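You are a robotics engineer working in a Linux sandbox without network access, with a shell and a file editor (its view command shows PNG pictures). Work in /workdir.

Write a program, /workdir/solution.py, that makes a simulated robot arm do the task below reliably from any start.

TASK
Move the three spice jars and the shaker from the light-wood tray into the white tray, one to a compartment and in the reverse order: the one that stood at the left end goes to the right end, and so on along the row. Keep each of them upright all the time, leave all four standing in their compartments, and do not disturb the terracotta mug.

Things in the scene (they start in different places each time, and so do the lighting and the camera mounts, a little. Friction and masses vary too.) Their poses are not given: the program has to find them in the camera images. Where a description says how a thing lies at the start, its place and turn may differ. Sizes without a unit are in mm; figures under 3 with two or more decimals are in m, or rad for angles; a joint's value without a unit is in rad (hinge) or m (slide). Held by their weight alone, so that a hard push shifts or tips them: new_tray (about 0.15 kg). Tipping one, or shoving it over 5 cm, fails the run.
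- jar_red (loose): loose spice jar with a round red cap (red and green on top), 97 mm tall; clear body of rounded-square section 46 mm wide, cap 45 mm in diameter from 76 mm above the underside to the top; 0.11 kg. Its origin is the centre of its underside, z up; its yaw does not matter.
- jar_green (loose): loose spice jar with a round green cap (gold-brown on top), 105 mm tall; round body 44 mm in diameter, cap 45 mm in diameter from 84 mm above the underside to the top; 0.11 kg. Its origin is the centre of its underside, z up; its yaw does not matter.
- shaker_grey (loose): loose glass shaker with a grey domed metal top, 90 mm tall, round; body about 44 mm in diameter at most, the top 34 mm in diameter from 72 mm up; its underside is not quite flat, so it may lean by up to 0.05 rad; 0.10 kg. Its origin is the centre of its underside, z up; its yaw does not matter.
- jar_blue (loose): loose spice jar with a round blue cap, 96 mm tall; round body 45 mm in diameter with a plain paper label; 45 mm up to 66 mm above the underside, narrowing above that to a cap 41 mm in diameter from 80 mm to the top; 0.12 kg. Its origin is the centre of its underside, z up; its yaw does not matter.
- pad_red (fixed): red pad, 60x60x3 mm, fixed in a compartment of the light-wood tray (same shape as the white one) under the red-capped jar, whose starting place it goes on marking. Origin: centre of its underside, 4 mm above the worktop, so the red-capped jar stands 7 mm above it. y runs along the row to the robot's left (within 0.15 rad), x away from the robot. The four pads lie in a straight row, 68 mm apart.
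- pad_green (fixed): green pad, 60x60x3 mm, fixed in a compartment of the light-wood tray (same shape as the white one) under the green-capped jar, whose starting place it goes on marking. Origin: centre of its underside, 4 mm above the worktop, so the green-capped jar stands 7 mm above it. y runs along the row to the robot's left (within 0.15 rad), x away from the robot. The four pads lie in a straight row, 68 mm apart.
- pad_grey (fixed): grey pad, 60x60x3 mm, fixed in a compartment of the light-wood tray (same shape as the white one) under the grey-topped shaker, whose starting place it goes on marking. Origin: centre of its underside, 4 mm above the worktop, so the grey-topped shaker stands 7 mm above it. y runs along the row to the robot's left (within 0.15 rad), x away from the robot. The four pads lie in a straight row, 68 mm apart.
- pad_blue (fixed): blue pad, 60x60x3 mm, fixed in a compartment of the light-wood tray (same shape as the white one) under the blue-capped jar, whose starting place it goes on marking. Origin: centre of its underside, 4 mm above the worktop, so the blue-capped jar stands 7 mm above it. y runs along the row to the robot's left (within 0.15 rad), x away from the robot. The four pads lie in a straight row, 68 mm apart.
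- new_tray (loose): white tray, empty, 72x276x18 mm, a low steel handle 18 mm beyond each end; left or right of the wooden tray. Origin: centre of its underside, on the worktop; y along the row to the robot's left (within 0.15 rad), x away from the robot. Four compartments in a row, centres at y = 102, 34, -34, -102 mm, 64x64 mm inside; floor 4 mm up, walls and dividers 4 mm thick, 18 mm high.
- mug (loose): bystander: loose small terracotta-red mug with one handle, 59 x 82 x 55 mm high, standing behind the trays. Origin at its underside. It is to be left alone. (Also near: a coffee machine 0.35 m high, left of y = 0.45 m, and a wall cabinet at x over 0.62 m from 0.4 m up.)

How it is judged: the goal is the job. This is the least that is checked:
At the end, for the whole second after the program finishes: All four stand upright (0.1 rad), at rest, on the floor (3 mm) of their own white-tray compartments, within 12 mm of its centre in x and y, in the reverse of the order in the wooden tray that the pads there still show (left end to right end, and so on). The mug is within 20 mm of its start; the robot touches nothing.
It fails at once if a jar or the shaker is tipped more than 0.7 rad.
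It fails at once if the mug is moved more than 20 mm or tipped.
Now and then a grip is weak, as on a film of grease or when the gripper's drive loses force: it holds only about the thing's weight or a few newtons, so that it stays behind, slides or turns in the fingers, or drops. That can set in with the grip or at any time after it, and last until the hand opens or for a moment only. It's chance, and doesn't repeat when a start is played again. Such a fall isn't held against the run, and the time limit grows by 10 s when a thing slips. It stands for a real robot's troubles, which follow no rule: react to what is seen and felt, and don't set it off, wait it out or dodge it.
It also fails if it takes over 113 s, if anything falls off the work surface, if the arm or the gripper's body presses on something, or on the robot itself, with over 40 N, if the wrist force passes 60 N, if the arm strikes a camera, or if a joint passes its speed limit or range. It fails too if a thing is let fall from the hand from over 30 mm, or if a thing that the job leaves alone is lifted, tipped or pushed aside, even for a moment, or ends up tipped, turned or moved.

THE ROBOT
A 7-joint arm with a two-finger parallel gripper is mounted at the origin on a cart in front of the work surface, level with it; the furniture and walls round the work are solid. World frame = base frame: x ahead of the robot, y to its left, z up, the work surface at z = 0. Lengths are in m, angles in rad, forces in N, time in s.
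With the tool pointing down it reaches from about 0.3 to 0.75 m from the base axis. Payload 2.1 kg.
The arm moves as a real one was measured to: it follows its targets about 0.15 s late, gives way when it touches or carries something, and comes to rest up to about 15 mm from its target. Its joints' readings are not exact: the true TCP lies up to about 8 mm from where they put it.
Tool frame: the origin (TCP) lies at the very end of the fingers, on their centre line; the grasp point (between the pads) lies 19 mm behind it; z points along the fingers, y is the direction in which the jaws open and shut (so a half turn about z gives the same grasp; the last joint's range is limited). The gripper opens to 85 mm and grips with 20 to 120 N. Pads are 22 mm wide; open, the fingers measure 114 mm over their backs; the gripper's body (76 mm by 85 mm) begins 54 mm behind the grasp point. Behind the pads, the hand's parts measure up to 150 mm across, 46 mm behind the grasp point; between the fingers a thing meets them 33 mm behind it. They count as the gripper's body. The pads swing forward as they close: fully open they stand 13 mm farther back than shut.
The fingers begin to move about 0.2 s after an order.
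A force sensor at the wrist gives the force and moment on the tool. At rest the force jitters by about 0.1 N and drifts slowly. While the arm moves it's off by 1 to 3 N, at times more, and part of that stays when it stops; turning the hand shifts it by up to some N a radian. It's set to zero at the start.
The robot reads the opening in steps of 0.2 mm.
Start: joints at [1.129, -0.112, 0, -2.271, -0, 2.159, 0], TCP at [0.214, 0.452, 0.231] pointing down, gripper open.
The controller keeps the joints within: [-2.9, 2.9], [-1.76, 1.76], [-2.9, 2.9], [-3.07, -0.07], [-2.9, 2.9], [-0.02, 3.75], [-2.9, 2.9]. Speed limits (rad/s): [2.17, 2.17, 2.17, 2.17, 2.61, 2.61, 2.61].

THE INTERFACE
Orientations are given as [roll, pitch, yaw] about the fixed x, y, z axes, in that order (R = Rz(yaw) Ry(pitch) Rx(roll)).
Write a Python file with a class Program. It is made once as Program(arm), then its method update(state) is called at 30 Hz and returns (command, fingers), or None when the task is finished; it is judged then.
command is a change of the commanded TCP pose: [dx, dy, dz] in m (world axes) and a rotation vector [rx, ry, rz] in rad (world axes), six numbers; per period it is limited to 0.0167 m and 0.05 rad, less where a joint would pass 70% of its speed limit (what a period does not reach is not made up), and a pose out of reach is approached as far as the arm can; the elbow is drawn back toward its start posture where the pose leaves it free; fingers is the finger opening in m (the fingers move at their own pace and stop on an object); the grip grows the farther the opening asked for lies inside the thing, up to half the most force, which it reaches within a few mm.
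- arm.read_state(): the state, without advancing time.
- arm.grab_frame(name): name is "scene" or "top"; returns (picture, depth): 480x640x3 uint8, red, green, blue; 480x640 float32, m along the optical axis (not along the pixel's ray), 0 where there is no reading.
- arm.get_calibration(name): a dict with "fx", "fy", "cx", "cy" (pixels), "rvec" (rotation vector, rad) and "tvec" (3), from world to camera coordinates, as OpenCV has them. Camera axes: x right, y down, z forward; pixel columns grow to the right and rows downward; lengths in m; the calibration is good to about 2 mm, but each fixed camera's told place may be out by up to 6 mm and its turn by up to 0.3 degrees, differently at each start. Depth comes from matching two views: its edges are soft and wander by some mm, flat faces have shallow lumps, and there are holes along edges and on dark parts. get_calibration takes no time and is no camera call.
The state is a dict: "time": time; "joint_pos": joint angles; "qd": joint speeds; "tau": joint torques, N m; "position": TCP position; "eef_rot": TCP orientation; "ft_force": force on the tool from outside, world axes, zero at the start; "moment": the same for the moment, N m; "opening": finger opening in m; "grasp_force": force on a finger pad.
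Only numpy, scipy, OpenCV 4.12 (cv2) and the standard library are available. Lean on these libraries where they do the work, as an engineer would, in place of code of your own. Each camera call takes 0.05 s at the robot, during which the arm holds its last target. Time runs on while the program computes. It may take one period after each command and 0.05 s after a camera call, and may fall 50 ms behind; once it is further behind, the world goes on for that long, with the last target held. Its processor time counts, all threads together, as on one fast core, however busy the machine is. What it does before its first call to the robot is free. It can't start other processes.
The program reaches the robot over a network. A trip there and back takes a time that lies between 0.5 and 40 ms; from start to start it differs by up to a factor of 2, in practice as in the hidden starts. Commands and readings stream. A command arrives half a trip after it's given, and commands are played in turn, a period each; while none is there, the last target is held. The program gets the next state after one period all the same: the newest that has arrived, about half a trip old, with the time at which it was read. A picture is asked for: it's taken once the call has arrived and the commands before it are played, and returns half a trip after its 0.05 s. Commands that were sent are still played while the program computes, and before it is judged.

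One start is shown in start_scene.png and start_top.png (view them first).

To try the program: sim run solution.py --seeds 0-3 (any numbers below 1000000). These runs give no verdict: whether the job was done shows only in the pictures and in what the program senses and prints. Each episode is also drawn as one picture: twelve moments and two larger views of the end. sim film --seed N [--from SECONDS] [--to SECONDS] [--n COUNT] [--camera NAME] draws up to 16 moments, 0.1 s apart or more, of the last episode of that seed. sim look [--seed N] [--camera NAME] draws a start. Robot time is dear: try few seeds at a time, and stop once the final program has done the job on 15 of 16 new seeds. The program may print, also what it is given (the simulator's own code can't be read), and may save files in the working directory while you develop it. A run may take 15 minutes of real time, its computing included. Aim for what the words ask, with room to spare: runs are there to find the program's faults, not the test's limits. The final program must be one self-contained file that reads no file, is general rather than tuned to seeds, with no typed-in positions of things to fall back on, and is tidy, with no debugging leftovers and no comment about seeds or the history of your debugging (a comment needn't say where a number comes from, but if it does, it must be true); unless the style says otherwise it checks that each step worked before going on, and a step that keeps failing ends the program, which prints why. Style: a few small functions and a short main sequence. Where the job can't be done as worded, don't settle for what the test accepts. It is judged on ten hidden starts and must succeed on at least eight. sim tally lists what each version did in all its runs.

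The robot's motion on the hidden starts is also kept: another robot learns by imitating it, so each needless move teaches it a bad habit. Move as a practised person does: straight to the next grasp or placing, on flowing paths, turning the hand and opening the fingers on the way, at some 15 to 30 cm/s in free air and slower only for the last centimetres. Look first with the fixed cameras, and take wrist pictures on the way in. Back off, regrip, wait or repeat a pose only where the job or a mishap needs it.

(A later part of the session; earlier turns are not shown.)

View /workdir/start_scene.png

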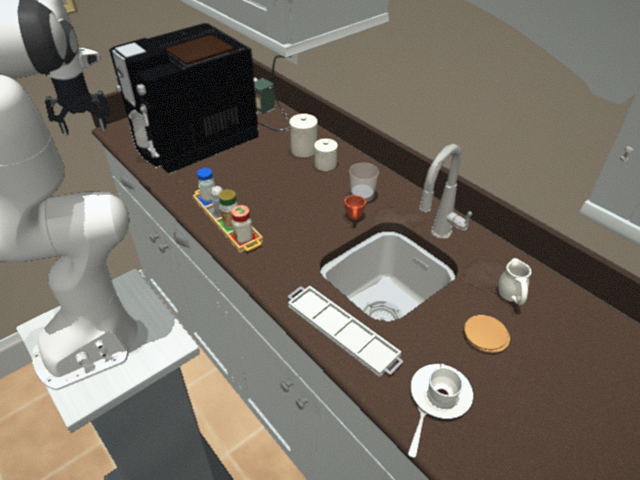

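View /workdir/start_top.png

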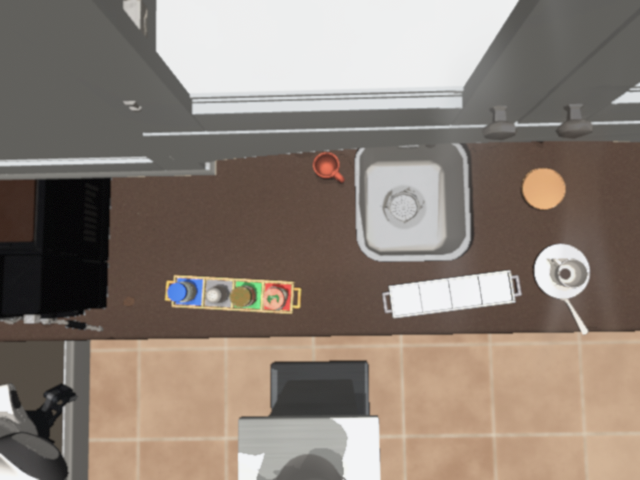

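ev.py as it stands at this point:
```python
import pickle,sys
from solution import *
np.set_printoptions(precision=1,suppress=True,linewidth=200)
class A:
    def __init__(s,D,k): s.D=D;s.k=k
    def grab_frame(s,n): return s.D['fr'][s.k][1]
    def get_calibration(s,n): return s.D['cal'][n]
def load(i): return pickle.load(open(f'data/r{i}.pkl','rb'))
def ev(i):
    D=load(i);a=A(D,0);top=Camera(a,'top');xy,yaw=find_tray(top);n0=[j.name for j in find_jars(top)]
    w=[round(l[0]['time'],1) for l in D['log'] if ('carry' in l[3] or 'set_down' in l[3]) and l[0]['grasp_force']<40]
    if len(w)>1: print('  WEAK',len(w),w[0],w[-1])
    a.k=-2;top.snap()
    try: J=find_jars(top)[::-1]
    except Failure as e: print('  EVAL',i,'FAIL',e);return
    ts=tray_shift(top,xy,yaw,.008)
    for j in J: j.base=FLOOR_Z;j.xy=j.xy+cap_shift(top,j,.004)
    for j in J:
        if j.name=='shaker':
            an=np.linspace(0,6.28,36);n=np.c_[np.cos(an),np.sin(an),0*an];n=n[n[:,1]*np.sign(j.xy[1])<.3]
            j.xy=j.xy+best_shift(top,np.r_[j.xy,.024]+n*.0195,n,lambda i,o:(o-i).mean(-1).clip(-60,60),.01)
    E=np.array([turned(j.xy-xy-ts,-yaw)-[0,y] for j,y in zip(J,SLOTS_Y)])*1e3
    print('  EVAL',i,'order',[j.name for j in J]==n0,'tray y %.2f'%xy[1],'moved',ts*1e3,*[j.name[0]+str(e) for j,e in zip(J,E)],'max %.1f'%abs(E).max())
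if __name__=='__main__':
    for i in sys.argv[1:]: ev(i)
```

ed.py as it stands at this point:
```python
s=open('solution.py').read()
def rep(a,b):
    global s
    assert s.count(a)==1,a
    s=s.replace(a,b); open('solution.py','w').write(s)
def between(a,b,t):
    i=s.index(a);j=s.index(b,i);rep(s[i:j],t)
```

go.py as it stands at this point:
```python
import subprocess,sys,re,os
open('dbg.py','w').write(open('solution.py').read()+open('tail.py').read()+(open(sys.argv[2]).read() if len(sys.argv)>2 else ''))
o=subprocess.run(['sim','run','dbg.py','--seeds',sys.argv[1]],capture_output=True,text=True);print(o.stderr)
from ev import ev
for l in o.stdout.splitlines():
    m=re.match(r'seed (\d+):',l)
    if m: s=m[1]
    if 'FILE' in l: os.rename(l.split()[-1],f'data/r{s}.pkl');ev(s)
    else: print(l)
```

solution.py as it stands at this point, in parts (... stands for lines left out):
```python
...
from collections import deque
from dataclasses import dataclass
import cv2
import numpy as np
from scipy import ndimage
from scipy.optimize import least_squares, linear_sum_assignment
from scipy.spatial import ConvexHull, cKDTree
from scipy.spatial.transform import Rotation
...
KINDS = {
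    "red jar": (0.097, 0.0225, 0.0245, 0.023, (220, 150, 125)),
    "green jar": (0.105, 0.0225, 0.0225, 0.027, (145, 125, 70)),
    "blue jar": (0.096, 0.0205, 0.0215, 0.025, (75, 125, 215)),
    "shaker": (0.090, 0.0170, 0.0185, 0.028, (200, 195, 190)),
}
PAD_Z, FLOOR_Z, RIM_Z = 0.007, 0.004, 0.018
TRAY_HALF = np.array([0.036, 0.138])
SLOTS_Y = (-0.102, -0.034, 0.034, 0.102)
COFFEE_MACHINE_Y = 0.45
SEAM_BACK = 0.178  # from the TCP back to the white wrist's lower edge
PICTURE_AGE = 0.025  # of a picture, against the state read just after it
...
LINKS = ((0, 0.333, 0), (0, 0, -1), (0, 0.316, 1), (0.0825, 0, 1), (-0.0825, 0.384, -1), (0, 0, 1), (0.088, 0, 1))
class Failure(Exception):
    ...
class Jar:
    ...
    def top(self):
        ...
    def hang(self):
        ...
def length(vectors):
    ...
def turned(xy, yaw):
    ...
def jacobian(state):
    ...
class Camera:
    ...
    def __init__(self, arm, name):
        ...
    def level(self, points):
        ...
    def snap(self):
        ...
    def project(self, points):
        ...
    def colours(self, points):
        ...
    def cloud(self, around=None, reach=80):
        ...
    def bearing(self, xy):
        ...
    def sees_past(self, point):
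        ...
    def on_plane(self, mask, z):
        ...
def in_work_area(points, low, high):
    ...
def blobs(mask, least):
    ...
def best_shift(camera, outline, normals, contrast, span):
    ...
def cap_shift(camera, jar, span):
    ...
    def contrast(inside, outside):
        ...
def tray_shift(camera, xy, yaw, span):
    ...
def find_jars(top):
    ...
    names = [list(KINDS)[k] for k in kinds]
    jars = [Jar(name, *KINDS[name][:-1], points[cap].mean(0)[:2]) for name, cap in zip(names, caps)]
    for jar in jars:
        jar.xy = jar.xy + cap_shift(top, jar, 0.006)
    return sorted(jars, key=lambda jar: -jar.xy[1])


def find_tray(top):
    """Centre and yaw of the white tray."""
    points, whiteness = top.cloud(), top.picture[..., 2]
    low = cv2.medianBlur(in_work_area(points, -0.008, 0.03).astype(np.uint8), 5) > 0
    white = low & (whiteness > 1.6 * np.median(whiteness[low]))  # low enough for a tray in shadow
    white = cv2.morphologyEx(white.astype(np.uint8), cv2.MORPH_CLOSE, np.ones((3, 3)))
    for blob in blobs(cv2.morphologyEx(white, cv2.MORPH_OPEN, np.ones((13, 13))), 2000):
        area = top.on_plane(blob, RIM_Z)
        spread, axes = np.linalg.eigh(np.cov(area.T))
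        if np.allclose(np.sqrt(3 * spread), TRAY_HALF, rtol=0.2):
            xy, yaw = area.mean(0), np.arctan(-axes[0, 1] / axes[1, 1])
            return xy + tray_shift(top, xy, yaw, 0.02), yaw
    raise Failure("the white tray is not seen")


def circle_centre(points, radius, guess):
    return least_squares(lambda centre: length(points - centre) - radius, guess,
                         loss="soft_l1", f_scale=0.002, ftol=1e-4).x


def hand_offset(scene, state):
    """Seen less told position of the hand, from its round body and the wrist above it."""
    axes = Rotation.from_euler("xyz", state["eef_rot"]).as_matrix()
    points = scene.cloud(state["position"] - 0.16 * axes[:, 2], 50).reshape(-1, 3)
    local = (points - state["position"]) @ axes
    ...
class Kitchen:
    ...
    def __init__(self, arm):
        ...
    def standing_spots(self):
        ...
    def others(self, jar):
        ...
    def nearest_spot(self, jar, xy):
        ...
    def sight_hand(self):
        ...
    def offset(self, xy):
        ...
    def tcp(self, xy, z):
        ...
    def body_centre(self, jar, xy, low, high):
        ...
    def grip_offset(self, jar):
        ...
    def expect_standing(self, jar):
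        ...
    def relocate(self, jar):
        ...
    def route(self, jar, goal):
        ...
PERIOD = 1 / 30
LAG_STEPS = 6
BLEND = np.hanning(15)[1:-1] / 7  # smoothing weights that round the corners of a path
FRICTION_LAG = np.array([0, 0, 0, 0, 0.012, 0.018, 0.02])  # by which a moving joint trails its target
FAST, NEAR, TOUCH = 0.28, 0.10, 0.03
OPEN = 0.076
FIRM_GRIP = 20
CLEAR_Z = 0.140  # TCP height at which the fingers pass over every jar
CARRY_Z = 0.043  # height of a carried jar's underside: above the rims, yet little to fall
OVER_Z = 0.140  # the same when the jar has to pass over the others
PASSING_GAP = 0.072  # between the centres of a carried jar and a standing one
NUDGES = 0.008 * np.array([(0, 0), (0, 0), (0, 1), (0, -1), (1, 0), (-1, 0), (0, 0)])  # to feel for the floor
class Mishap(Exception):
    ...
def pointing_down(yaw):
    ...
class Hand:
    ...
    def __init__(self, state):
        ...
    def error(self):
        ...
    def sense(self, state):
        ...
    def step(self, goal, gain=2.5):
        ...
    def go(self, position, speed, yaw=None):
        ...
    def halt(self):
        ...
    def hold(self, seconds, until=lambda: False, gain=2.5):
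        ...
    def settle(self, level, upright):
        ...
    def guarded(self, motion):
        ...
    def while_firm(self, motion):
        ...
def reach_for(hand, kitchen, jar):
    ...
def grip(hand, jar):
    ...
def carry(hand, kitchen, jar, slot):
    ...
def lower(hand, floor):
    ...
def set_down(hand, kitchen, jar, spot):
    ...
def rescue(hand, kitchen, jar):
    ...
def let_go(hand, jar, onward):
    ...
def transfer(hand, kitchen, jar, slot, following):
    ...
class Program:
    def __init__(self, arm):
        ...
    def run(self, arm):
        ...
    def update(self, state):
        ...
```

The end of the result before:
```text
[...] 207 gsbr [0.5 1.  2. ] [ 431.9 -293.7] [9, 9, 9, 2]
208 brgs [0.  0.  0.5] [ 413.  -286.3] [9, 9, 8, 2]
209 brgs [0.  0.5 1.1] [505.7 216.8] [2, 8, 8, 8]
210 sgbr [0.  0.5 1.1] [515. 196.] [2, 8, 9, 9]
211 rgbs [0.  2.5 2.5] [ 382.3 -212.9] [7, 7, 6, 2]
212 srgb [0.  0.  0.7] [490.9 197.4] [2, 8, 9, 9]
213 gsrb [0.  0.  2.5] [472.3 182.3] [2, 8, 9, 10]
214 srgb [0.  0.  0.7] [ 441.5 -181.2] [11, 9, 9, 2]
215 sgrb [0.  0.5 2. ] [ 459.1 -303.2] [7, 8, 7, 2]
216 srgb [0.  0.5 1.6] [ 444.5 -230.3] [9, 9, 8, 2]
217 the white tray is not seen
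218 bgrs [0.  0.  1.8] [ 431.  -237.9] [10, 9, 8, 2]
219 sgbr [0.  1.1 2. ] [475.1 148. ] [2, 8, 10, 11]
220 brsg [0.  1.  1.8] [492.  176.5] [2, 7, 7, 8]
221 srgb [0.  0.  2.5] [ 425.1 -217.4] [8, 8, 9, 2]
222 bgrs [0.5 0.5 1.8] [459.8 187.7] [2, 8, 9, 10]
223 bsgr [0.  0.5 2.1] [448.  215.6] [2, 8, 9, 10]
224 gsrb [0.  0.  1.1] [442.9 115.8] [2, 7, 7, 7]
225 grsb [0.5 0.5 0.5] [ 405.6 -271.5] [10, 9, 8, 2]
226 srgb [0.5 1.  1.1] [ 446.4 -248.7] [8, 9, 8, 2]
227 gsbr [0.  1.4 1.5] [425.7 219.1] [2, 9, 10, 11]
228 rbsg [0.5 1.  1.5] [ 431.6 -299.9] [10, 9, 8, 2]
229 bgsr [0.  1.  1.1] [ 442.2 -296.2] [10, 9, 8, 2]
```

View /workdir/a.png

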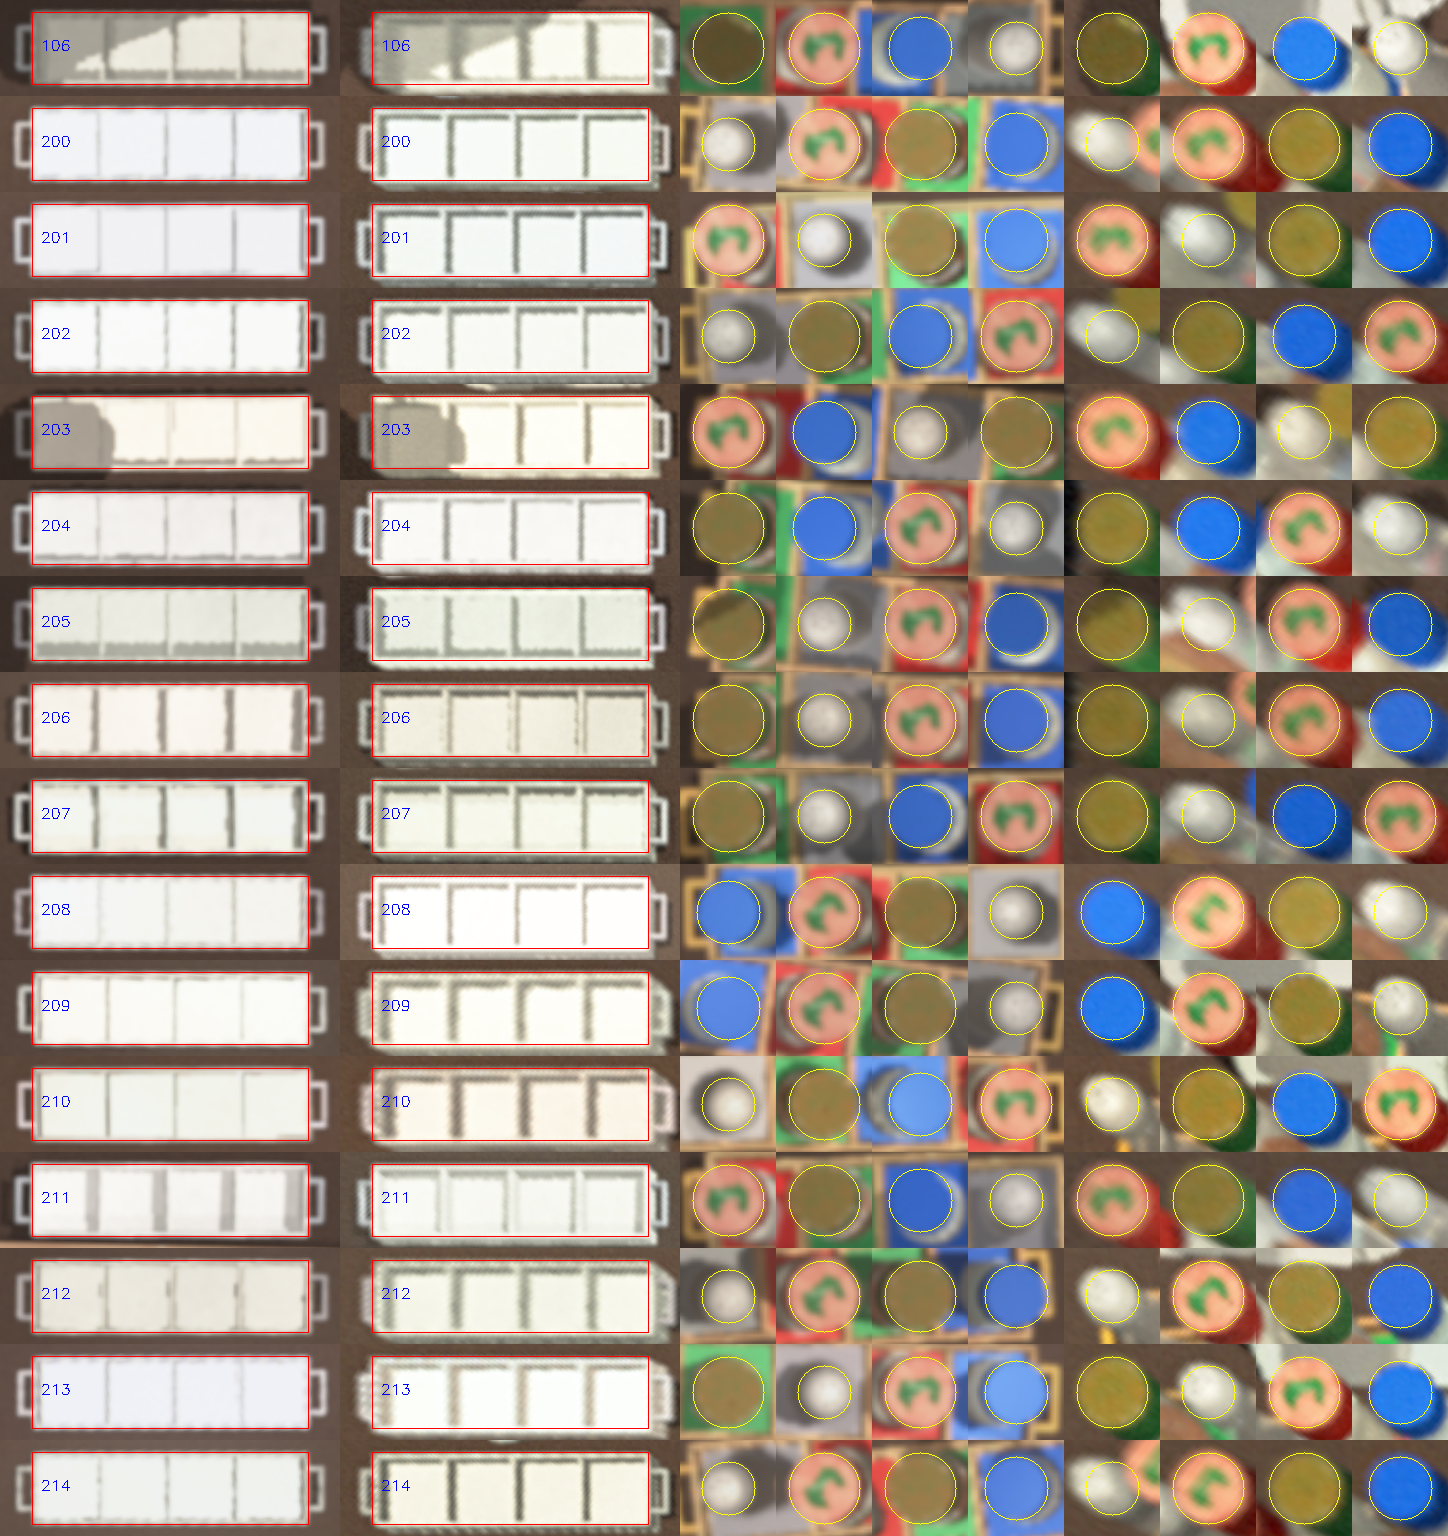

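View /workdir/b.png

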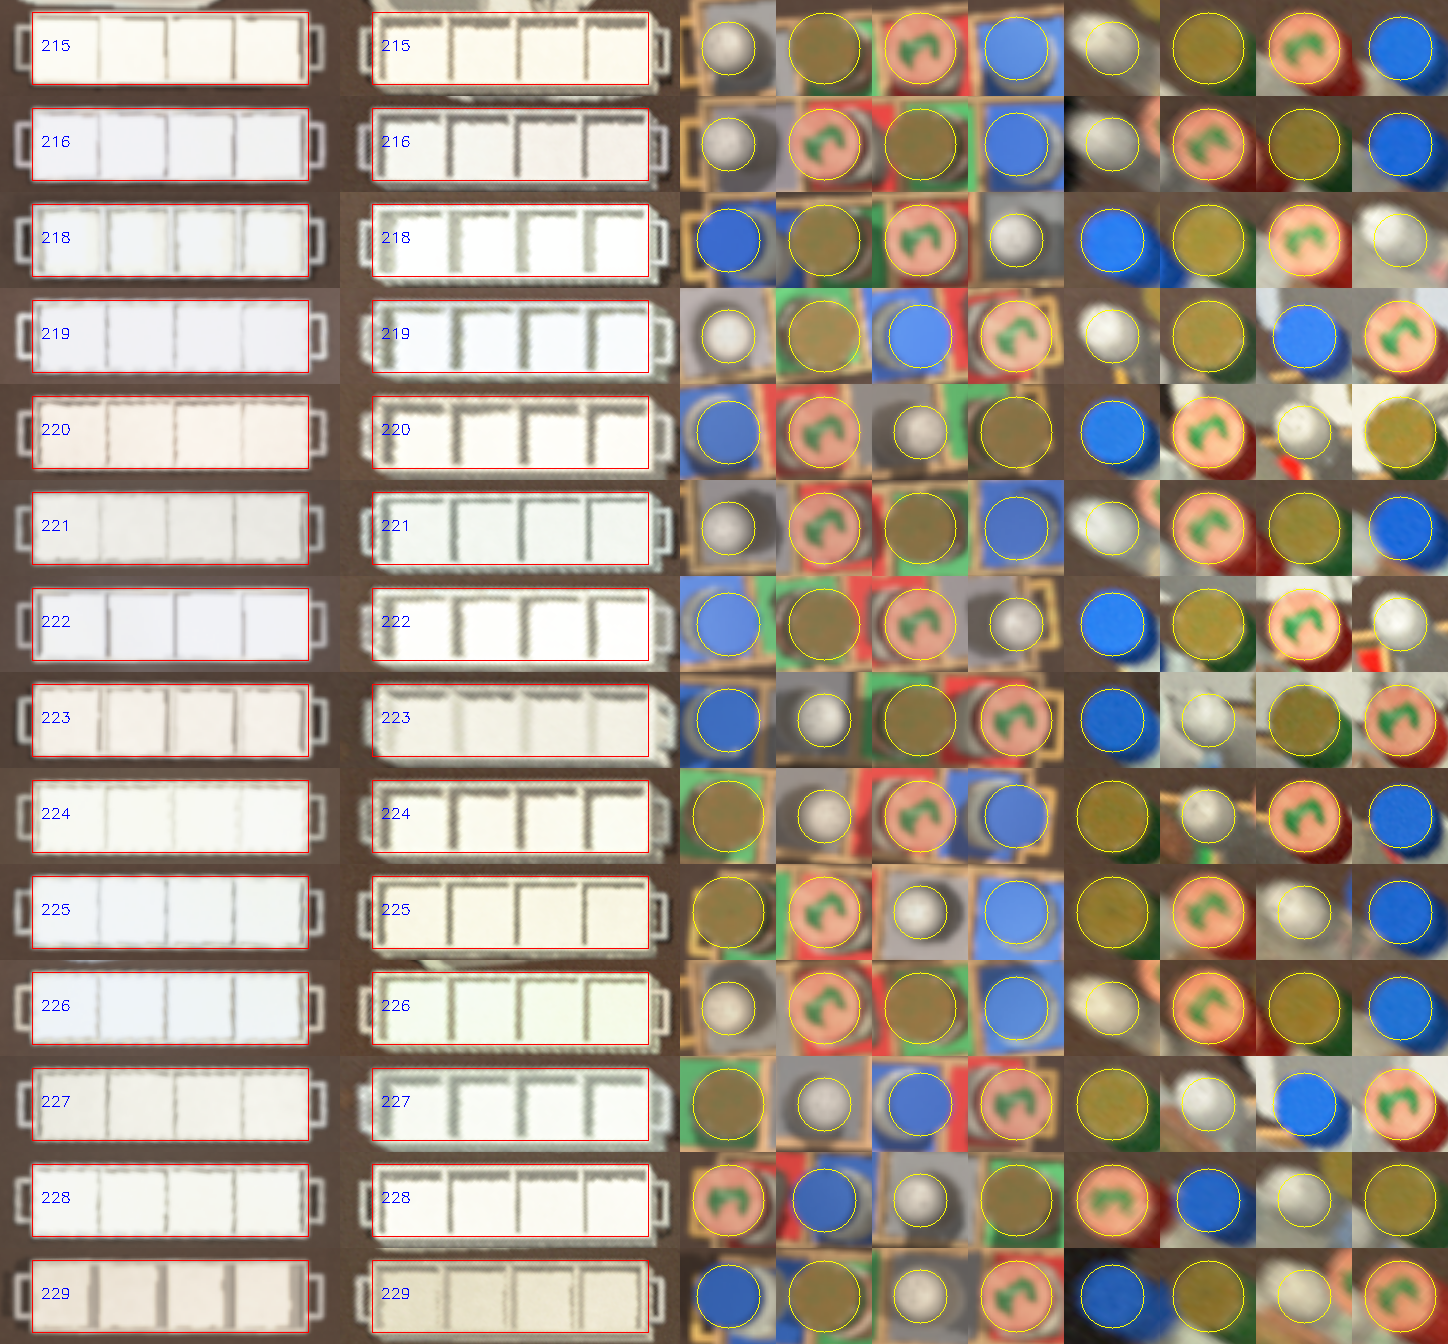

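```bash
cd /workdir; cat > t3.py <<'E'
from ev import *
import glob,re
for f in sorted(glob.glob('data/r[0-9]*.pkl')):
    s=re.findall(r'\d+',f)[0];D=load(s);top=Camera(A(D,0),'top')
    points, whiteness = top.cloud(), top.picture[..., 2]
    low = cv2.medianBlur(in_work_area(points, -0.008, 0.03).astype(np.uint8), 5) > 0
    white = low & (whiteness > 1.6 * np.median(whiteness[low]))
    white = cv2.morphologyEx(white.astype(np.uint8), cv2.MORPH_CLOSE, np.ones((3, 3)));o=cv2.morphologyEx(white, cv2.MORPH_OPEN, np.ones((13, 13)))
    print(s,np.median(whiteness[low]),[(np.sqrt(3*np.linalg.eigh(np.cov(top.on_plane(b,RIM_Z).T))[0])*1e3,int(np.percentile(whiteness[b],15))) for b in blobs(o,2000)],[int(1e3*np.ptp(points[c][:,:2],axis=0).max()) for c in blobs(in_work_area(points, 0.08, 0.125), 50)])
    if s=='217': cv2.imwrite('a.png',np.hstack([top.picture[...,::-1],np.dstack([low*80,white*255,o*255])]).astype('u1'))
E
python3 t3.py
```

View /workdir/a.png

```text
1 55.0 [(array([ 38.1, 140.1]), 201)] [46, 47, 43, 31]
10 59.0 [(array([ 38. , 140.1]), 199)] [47, 48, 41, 26]
106 57.0 [(array([ 37.4, 138.4]), 138)] [45, 44, 40, 30]
11 54.0 [(array([ 38.1, 139.7]), 174)] [49, 43, 44, 27]
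12 64.0 [(array([ 37.8, 139.3]), 214)] [48, 41, 44, 30]
13 65.0 [(array([ 37.7, 139.7]), 193)] [45, 42, 38, 25]
14 57.0 [(array([ 38.5, 140.1]), 192)] [46, 46, 39, 29]
15 75.0 [(array([ 37.9, 139.6]), 212)] [48, 42, 40, 31]
16 66.0 [(array([ 38. , 140.1]), 213)] [48, 52, 45, 28]
17 60.0 [(array([ 38.1, 140.5]), 189)] [46, 43, 36, 28]
18 58.0 [(array([ 38.3, 138.8]), 205)] [48, 40, 41, 30]
19 60.0 [(array([ 37.9, 140.2]), 181)] [45, 41, 35, 26]
2 57.0 [(array([ 37.9, 139.5]), 187)] [46, 48, 43, 29]
200 66.0 [(array([ 38. , 140.1]), 215)] [49, 45, 42, 26]
201 69.0 [(array([ 37.8, 140.2]), 211)] [45, 44, 44, 28]
202 58.0 [(array([ 38. , 139.6]), 206)] [49, 43, 42, 29]
203 56.0 [(array([ 37.7, 145.2]), 147)] [47, 46, 43, 26]
204 56.0 [(array([ 38.2, 140.3]), 183)] [51, 47, 43, 30]
205 55.0 [(array([ 38. , 139.7]), 161)] [49, 43, 37, 28]
206 60.0 [(array([ 38. , 139.4]), 159)] [49, 45, 39, 32]
207 56.0 [(array([ 38. , 139.5]), 164)] [48, 43, 41, 26]
208 56.0 [(array([ 38. , 138.8]), 205)] [48, 42, 44, 26]
209 63.0 [(array([ 37.7, 142. ]), 199)] [47, 47, 40, 31]
210 60.0 [(array([ 38.2, 140. ]), 188)] [48, 39, 47, 26]
211 56.0 [(array([ 37. , 145.1]), 181)] [47, 43, 37, 27]
212 63.0 [(array([ 38.1, 140.4]), 180)] [49, 45, 39, 30]
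213 70.0 [(array([ 37.8, 138.9]), 217)] [46, 42, 37, 27]
214 67.0 [(array([ 37.6, 138.8]), 194)] [51, 47, 39, 29]
215 59.0 [(array([ 37.8, 140.8]), 181)] [46, 42, 41, 28]
216 57.0 [(array([ 38. , 139.9]), 197)] [47, 47, 44, 29]
217 59.0 [(array([ 52.6, 144.5]), 108)] [42, 46, 39, 27]
218 59.0 [(array([ 37.9, 139.3]), 194)] [46, 48, 39, 26]
219 73.0 [(array([ 37.9, 139.6]), 212)] [44, 42, 41, 28]
220 62.0 [(array([ 37.6, 138.4]), 178)] [49, 47, 41, 30]
221 61.0 [(array([ 37.8, 139. ]), 187)] [50, 45, 39, 27]
222 66.0 [(array([ 38.2, 139.8]), 198)] [46, 48, 46, 28]
223 56.0 [(array([ 37.9, 144. ]), 181)] [52, 46, 38, 28]
224 63.0 [(array([ 37.9, 139.2]), 198)] [48, 45, 39, 25]
225 59.0 [(array([ 37.8, 139.2]), 202)] [52, 44, 39, 28]
226 59.0 [(array([ 38.3, 139.5]), 200)] [48, 43, 39, 25]
227 62.0 [(array([ 37.7, 140. ]), 186)] [44, 41, 40, 28]
228 59.0 [(array([ 38.1, 139.8]), 192)] [50, 49, 38, 28]
229 56.0 [(array([ 38.1, 139. ]), 155)] [51, 43, 41, 28]
3 62.0 [(array([ 37.7, 139. ]), 214)] [50, 45, 40, 28]
4 69.0 [(array([ 37.9, 139.9]), 219)] [50, 43, 42, 31]
5 68.0 [(array([ 37.9, 139.3]), 220)] [45, 44, 44, 28]
6 73.0 [(array([ 37.9, 139.4]), 207)] [45, 46, 48, 26]
7 63.0 [(array([ 37.9, 139.3]), 214)] [44, 44, 39, 29]
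8 65.0 [(array([ 38. , 140.6]), 200)] [53, 48, 43, 23]
9 64.0 [(array([ 37.7, 139.3]), 189)] [43, 45, 41, 30]
```

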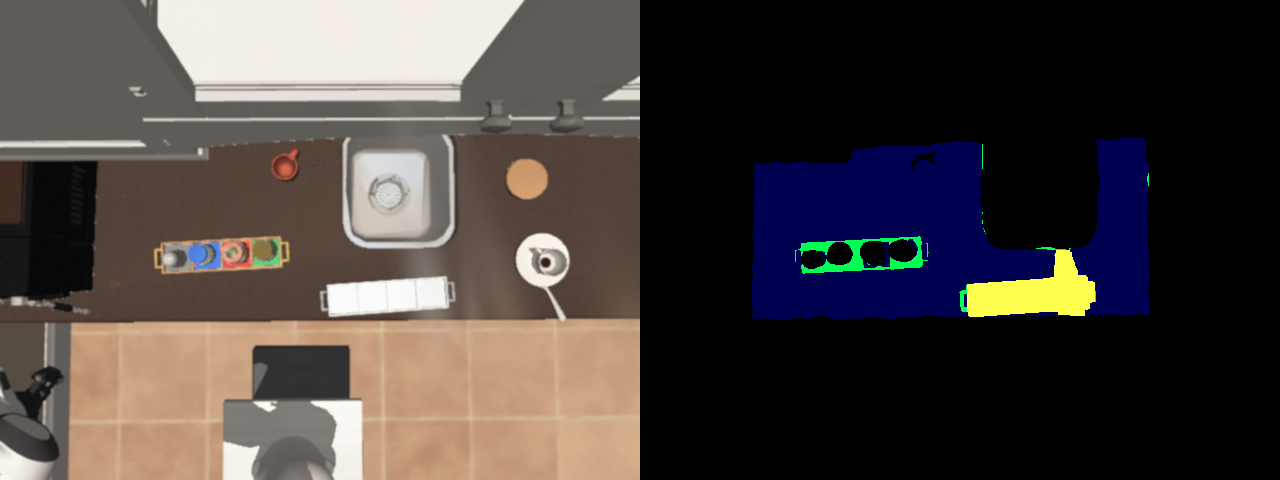

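```bash
cd /workdir; cp solution.py old.py; python3 - <<'E'
from ed import *
between("def find_tray","def circle_centre",'''def find_tray(top):
    """Centre and yaw of the white tray: the bright patch that is nearest to it in size."""
    points, whiteness = top.cloud(), top.picture[..., 2]
    low = cv2.medianBlur(in_work_area(points, -0.008, 0.03).astype(np.uint8), 5) > 0
    whiteness = low * whiteness / np.median(whiteness[low])
    patches = []
    for threshold in (1.5, 1.8, 2.1, 2.4, 2.8):  # shadow on the tray needs a low one, glare beside it a high one
        white = cv2.morphologyEx(np.uint8(whiteness > threshold), cv2.MORPH_CLOSE, np.ones((3, 3)))
        for blob in blobs(cv2.morphologyEx(white, cv2.MORPH_OPEN, np.ones((13, 13))), 2000):
            area = top.on_plane(blob, RIM_Z)
            spread, axes = np.linalg.eigh(np.cov(area.T))
            misfit = length(np.sqrt(3 * spread) - TRAY_HALF - 0.001)
            patches.append((misfit, area.mean(0), np.arctan(-axes[0, 1] / axes[1, 1])))
    misfit, xy, yaw = min(patches, key=lambda patch: patch[0], default=(np.inf, None, None))
    if misfit > 0.015:
        raise Failure("the white tray is not seen")
    return xy + tray_shift(top, xy, yaw, 0.016), yaw


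''')
rep("0.08, 0.125), 50)","0.08, 0.125), 30)")
E
cat > t4.py <<'E'
from ev import *
import old,glob,re
for f in sorted(glob.glob('data/r[0-9]*.pkl')):
    s=re.findall(r'\d+',f)[0];top=Camera(A(load(s),0),'top');a=np.hstack(find_tray(top));find_jars(top)
    try: d=(a-np.hstack(old.find_tray(top)))*1e3
    except Exception: print(s,a*1e3);continue
    if abs(d[:2]).max()>.9 or abs(d[2])>4: print(s,d)
E
python3 t4.py
cat > inj.py <<'E'

_i=Kitchen.__init__
def _ii(s,a):
    _i(s,a); s.slots=s.slots+[[0,-.014],[0,0],[0,.014],[0,0]]
Kitchen.__init__=_ii
E
python3 go.py 217 inj.py;  sim run solution.py --seeds 106
```

```text
1 [-0.4  0.2  7.8]
10 [-0.7  0.2 -6.1]
207 [0.1 1.2 0.1]
217 [ 389.6 -214.8   65.3]
218 [ 0.  -0.1 -4. ]
223 [ 0.2 -0.3 -9.9]

seed 217: ran (40.63 s, 0.12 s of it while the program computed)
  peaks (forces smoothed over 0.04 s; joint_speed as a share of its limit): {'wrist_N': 8.77, 'joint_speed': 0.39}
  printed:
      inhand [0.  0.1]
      touch [ 1.  -0.5] -1.7 8.1167
    shaker: in its compartment, about 2 mm from the centre
      inhand [-1.5  2.7]
      touch [ 1.3 -1.1] -1.8 16.7167
    blue jar: in its compartment, about 2 mm from the centre
      inhand [-2.7  4.1]
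      touch [ 0.9 -0.4] 11.1 23.7083
      inhand [-1.6  3.6]
    red jar: it touched too early, trying again
      touch [ 0.1 -0.3] 11.0 25.6917
      inhand [-0.9  3.3]
    red jar: it touched too early, trying again
      touch [-1.8  0.6] 11.1 27.575
      inhand [-2.7  4.1]
    red jar: it touched too early, trying again
      touch [ 2.6 -2.2] -0.6 30.1
    red jar: in its compartment, about 12 mm from the centre
      inhand [-0.8  1.8]
      touch [ 0.4 -0.4] -0.8 36.4583
    green jar: in its compartment, about 2 mm from the centre
    all four stand in the white tray
    END 37.5
  EVAL 217 order True tray y -0.21 moved [-0.5  2.5] s[  2.8 -10.7] b[2. 1.] r[ 6.1 -1.7] g[ 4.6 -2. ] max 10.7
seed 217 drawn, picture: /workdir/pics/film_67_217.png
1 run
seed 106: ran (34.14 s)
  peaks (forces smoothed over 0.04 s; joint_speed as a share of its limit): {'wrist_N': 6.84, 'joint_speed': 0.4}
  printed:
    green jar: in its compartment, about 1 mm from the centre
    red jar: in its compartment, about 3 mm from the centre
    blue jar: in its compartment, about 1 mm from the centre
    shaker: in its compartment, about 1 mm from the centre
    all four stand in the white tray
seed 106 drawn, picture: /workdir/pics/film_68_106.png
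1 run
```

```bash
cd /workdir; sim run solution.py --seeds 300-307 > f1.txt; grep -v -e printed: -e drawn f1.txt | sed 's/(forces.*limit)//; s/in its compartment, about//; s/from the centre//'
```

```text
seed 300: ran (38.78 s, 0.07 s of it while the program computed)
  peaks : {'wrist_N': 7.45, 'joint_speed': 0.38}
    shaker:  1 mm 
    blue jar: the grip is weak, setting it down
    blue jar:  2 mm 
    green jar:  2 mm 
    red jar:  3 mm 
    all four stand in the white tray
seed 301: ran (33.17 s, 0.07 s of it while the program computed)
  peaks : {'wrist_N': 8.04, 'joint_speed': 0.43}
    red jar:  3 mm 
    green jar:  4 mm 
    blue jar:  5 mm 
    shaker:  2 mm 
    all four stand in the white tray
seed 302: ran (34.86 s, 0.07 s of it while the program computed)
  peaks : {'wrist_N': 7.99, 'joint_speed': 0.4}
    blue jar:  1 mm 
    green jar:  5 mm 
    red jar:  4 mm 
    shaker:  2 mm 
    all four stand in the white tray
seed 303: ran (35.81 s, 0.07 s of it while the program computed)
  peaks : {'wrist_N': 7.74, 'joint_speed': 0.39}
    red jar:  2 mm 
    shaker:  1 mm 
    green jar:  4 mm 
    blue jar:  4 mm 
    all four stand in the white tray
seed 304: ran (33.44 s, 0.08 s of it while the program computed)
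  peaks : {'wrist_N': 8.51, 'joint_speed': 0.36}
    blue jar:  5 mm 
    green jar:  2 mm 
    red jar:  4 mm 
    shaker:  1 mm 
    all four stand in the white tray
seed 305: ran (35.06 s, 0.05 s of it while the program computed)
  peaks : {'wrist_N': 8.3, 'joint_speed': 0.4}
    green jar:  1 mm 
    blue jar:  1 mm 
    shaker:  6 mm 
    red jar:  5 mm 
    all four stand in the white tray
seed 306: ran (34.31 s)
  peaks : {'wrist_N': 7.83, 'joint_speed': 0.41}
    blue jar:  1 mm 
    green jar:  4 mm 
    red jar:  4 mm 
    shaker:  8 mm 
    all four stand in the white tray
seed 307: ran (34.95 s, 0.07 s of it while the program computed)
  peaks : {'wrist_N': 7.53, 'joint_speed': 0.4}
    green jar:  2 mm 
    red jar:  2 mm 
    blue jar:  3 mm 
    shaker:  4 mm 
    all four stand in the white tray
8 run
```

```bash
cd /workdir; sim run solution.py --seeds 308-315 > f2.txt; grep -v -e printed: -e drawn f2.txt | sed 's/(forces.*limit)//; s/in its compartment, about//; s/from the centre//'
python3 - <<'E'
import re,cv2,numpy as np
T=[]
for f in re.findall(r'picture: (\S+)',open('f1.txt').read()+open('f2.txt').read()):
    t=cv2.resize(cv2.imread(f)[790:1050,760:1020],(480,480),interpolation=cv2.INTER_CUBIC);cv2.putText(t,f[-7:-4],(5,470),0,1,(0,255,255),2);T.append(t)
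cv2.imwrite('a.png',np.vstack([np.hstack(T[i:i+4]) for i in range(0,16,4)]))
E
sim tally
```

View /workdir/a.png

```text
seed 308: ran (40.03 s)
  peaks : {'wrist_N': 13.03, 'joint_speed': 0.41}
    blue jar: the grip is weak, setting it down
    blue jar:  3 mm 
    shaker:  1 mm 
    red jar:  1 mm 
    green jar:  3 mm 
    all four stand in the white tray
seed 309: ran (32.02 s, 0.08 s of it while the program computed)
  peaks : {'wrist_N': 7.65, 'joint_speed': 0.39}
    blue jar:  6 mm 
    shaker:  3 mm 
    red jar:  2 mm 
    green jar:  2 mm 
    all four stand in the white tray
seed 310: ran (44.18 s, 0.08 s of it while the program computed)
  peaks : {'wrist_N': 8.06, 'joint_speed': 0.38}
    shaker: the grip is weak, setting it down
    shaker:  2 mm 
    blue jar:  3 mm 
    green jar: the grip is weak, setting it down
    green jar:  1 mm 
    red jar:  1 mm 
    all four stand in the white tray
seed 311: ran (31.56 s, 0.07 s of it while the program computed)
  peaks : {'wrist_N': 7.88, 'joint_speed': 0.41}
    blue jar:  3 mm 
    red jar:  1 mm 
    green jar:  2 mm 
    shaker:  3 mm 
    all four stand in the white tray
seed 312: ran (36.14 s)
  peaks : {'wrist_N': 7.36, 'joint_speed': 0.35}
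    blue jar:  5 mm 
    red jar:  5 mm 
    green jar:  6 mm 
    shaker:  2 mm 
    all four stand in the white tray
seed 313: ran (40.63 s, 0.11 s of it while the program computed)
  peaks : {'wrist_N': 10.1, 'joint_speed': 0.36}
    blue jar: the grip is weak, setting it down
    blue jar:  2 mm 
    red jar:  4 mm 
    shaker:  1 mm 
    green jar:  0 mm 
    all four stand in the white tray
seed 314: ran (33.26 s, 0.07 s of it while the program computed)
  peaks : {'wrist_N': 7.88, 'joint_speed': 0.39}
    shaker:  1 mm 
    green jar:  5 mm 
    red jar:  5 mm 
    blue jar:  3 mm 
    all four stand in the white tray
seed 315: ran (34.51 s)
  peaks : {'wrist_N': 7.59, 'joint_speed': 0.36}
    blue jar:  6 mm 
    red jar:  1 mm 
    shaker:  1 mm 
    green jar:  0 mm 
    all four stand in the white tray
8 run
version 1, probe.py: 6 runs, on seeds 0-5; peak wrist force 0 N, highest fall 0 mm, largest shift of a thing to be left alone 0 mm
version 2, probe2.py: 2 runs, on seeds 1-2; peak wrist force 2 N, highest fall 0 mm, largest shift of a thing to be left alone 0 mm
version 3, dbg.py: 2 runs, on seeds 1-2; peak wrist force 8 N, highest fall 0 mm, largest shift of a thing to be left alone 0 mm
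version 4, dbg.py: 6 runs, on seeds 3-8; peak wrist force 10 N, highest fall 0 mm, largest shift of a thing to be left alone 0 mm
version 5, dbg.py: 8 runs, on seeds 9-16; peak wrist force 9 N, highest fall 0 mm, largest shift of a thing to be left alone 0 mm
version 6, dbg.py: 3 runs, on seeds 17-19; peak wrist force 10 N, highest fall 0 mm, largest shift of a thing to be left alone 0 mm
version 7, solution.py: 8 runs, on seeds 100-107; peak wrist force 11 N, highest fall 16 mm, largest shift of a thing to be left alone 0 mm
version 8, dbg.py: 1 runs, on seeds 106; peak wrist force 9 N, highest fall 14 mm, largest shift of a thing to be left alone 0 mm
version 9, probe3.py: 30 runs, on seeds 200-229; peak wrist force 0 N, highest fall 0 mm, largest shift of a thing to be left alone 0 mm
version 10, dbg.py: 1 runs, on seeds 217; peak wrist force 9 N, highest fall 0 mm, largest shift of a thing to be left alone 0 mm
version 11, solution.py as it stands: 17 runs, on seeds 106,300-315; peak wrist force 13 N, highest fall 0 mm, largest shift of a thing to be left alone 0 mm
```

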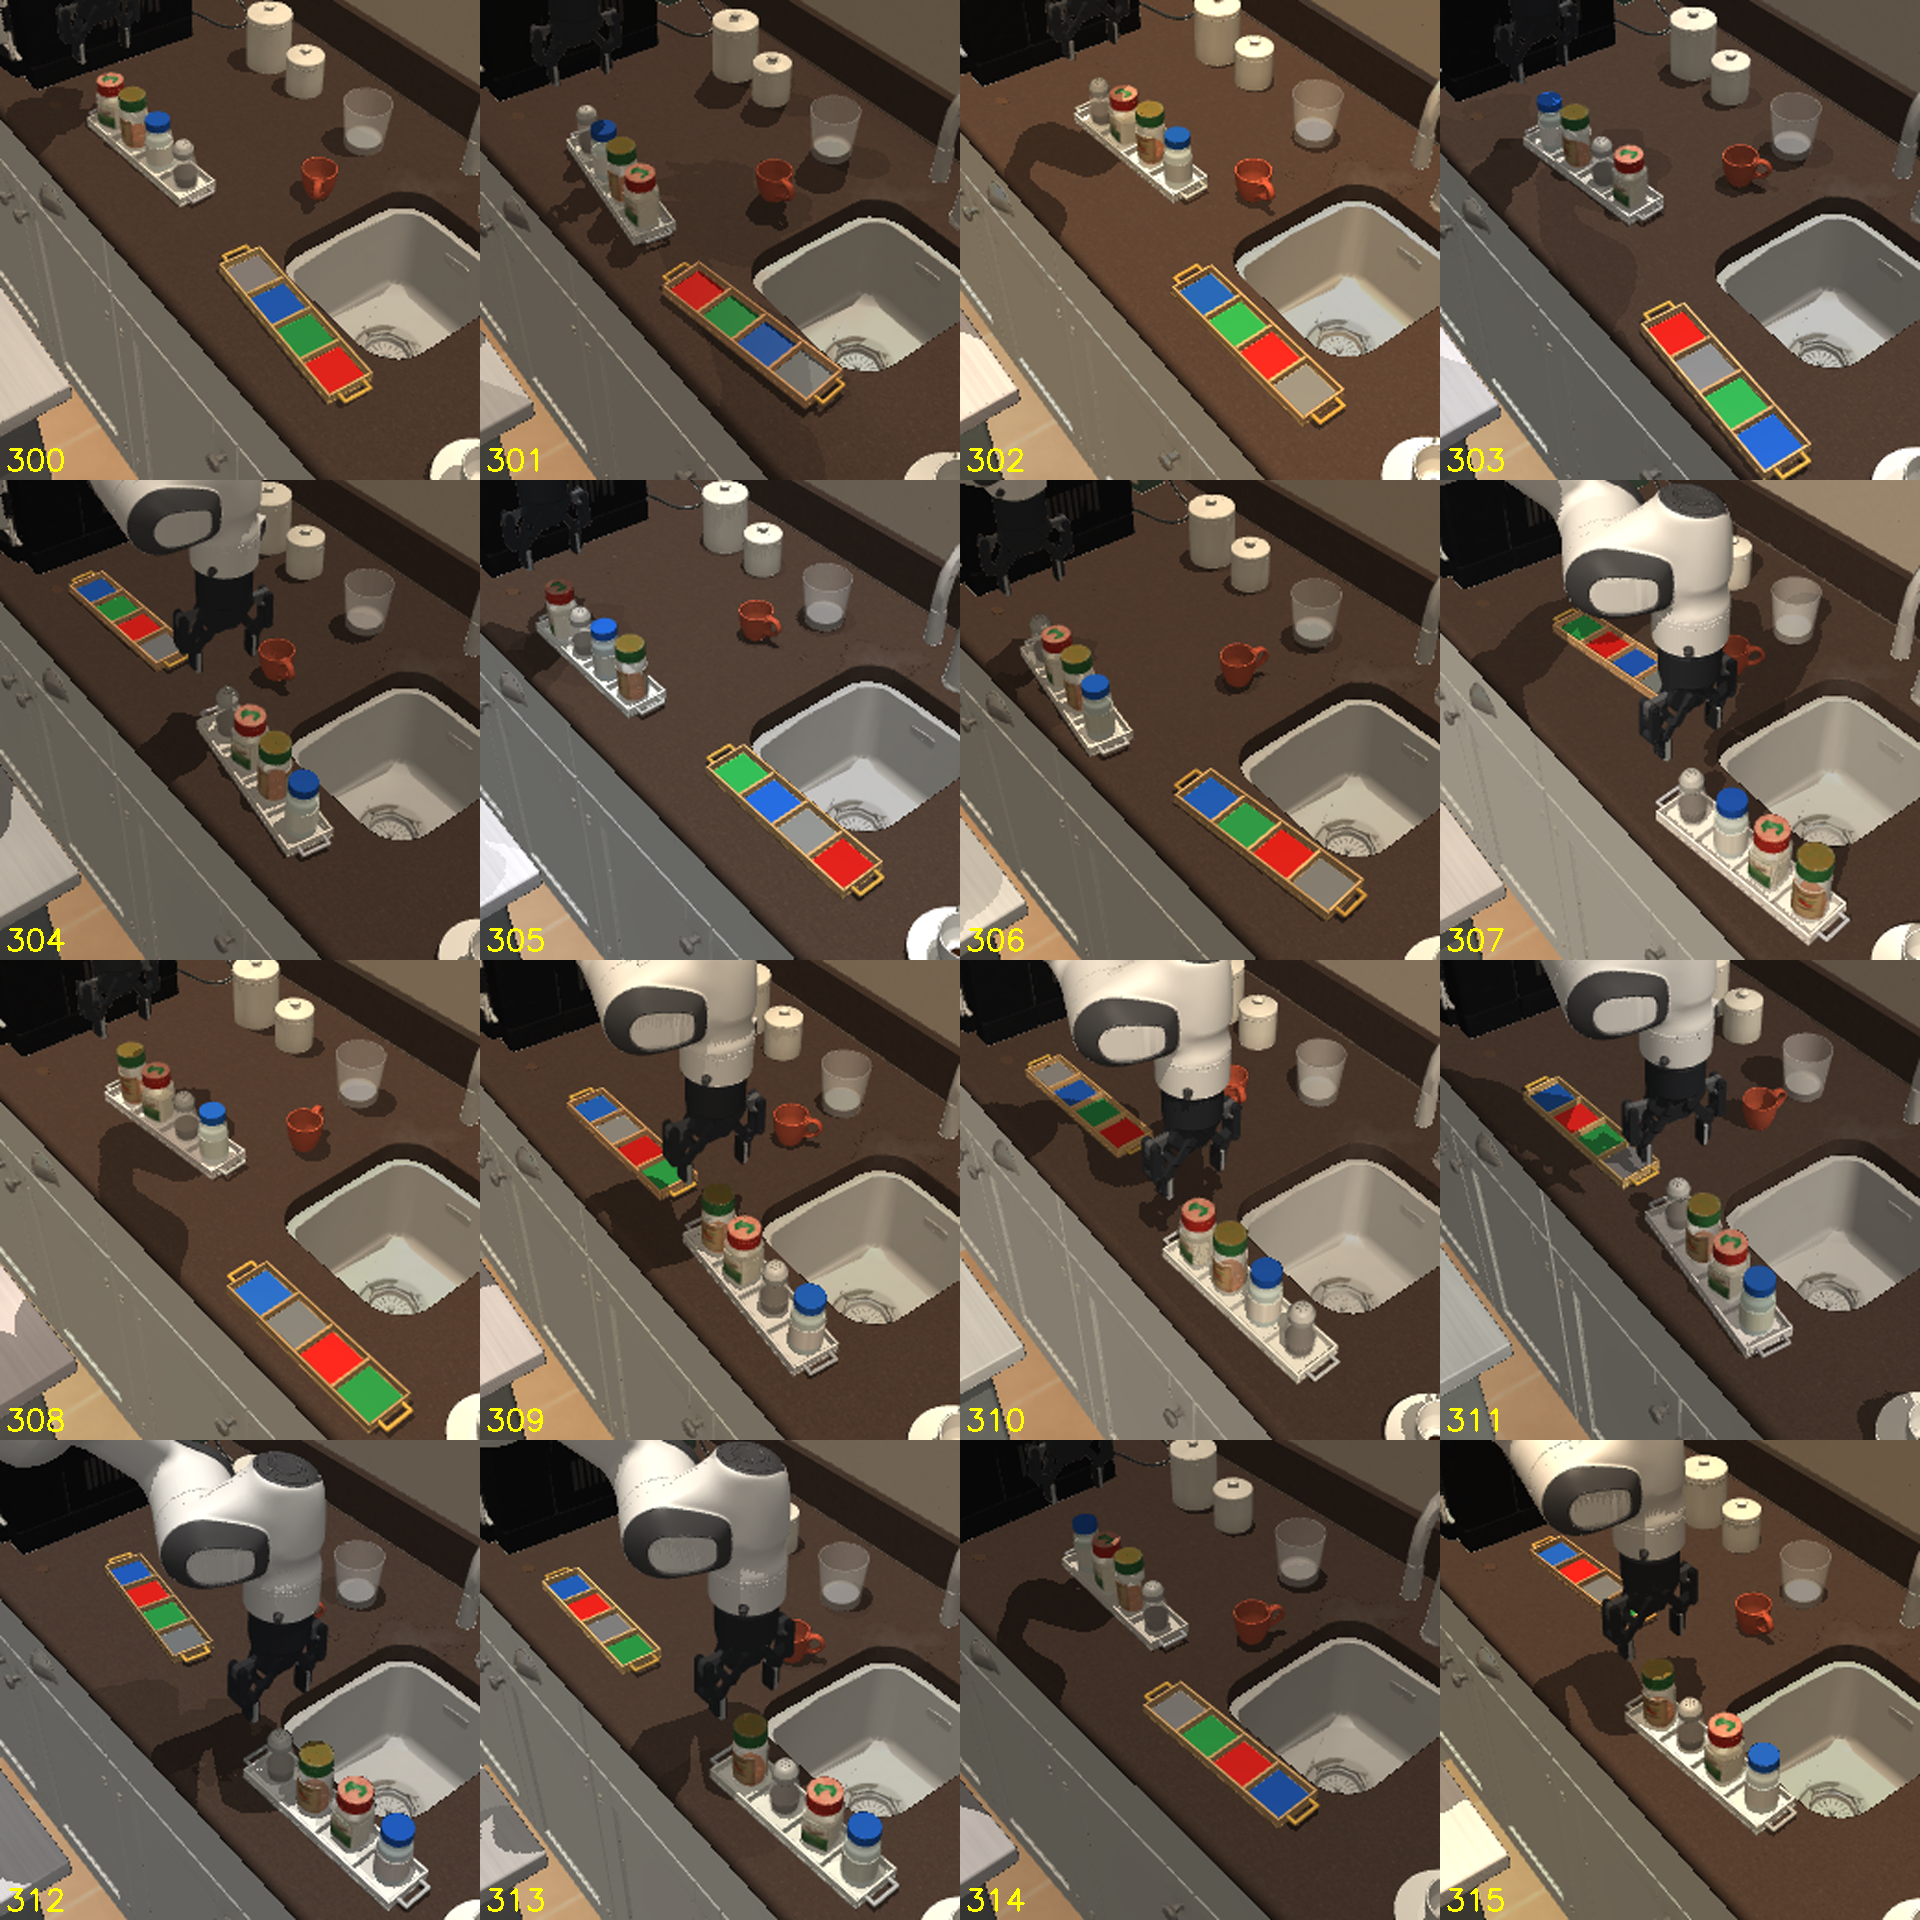

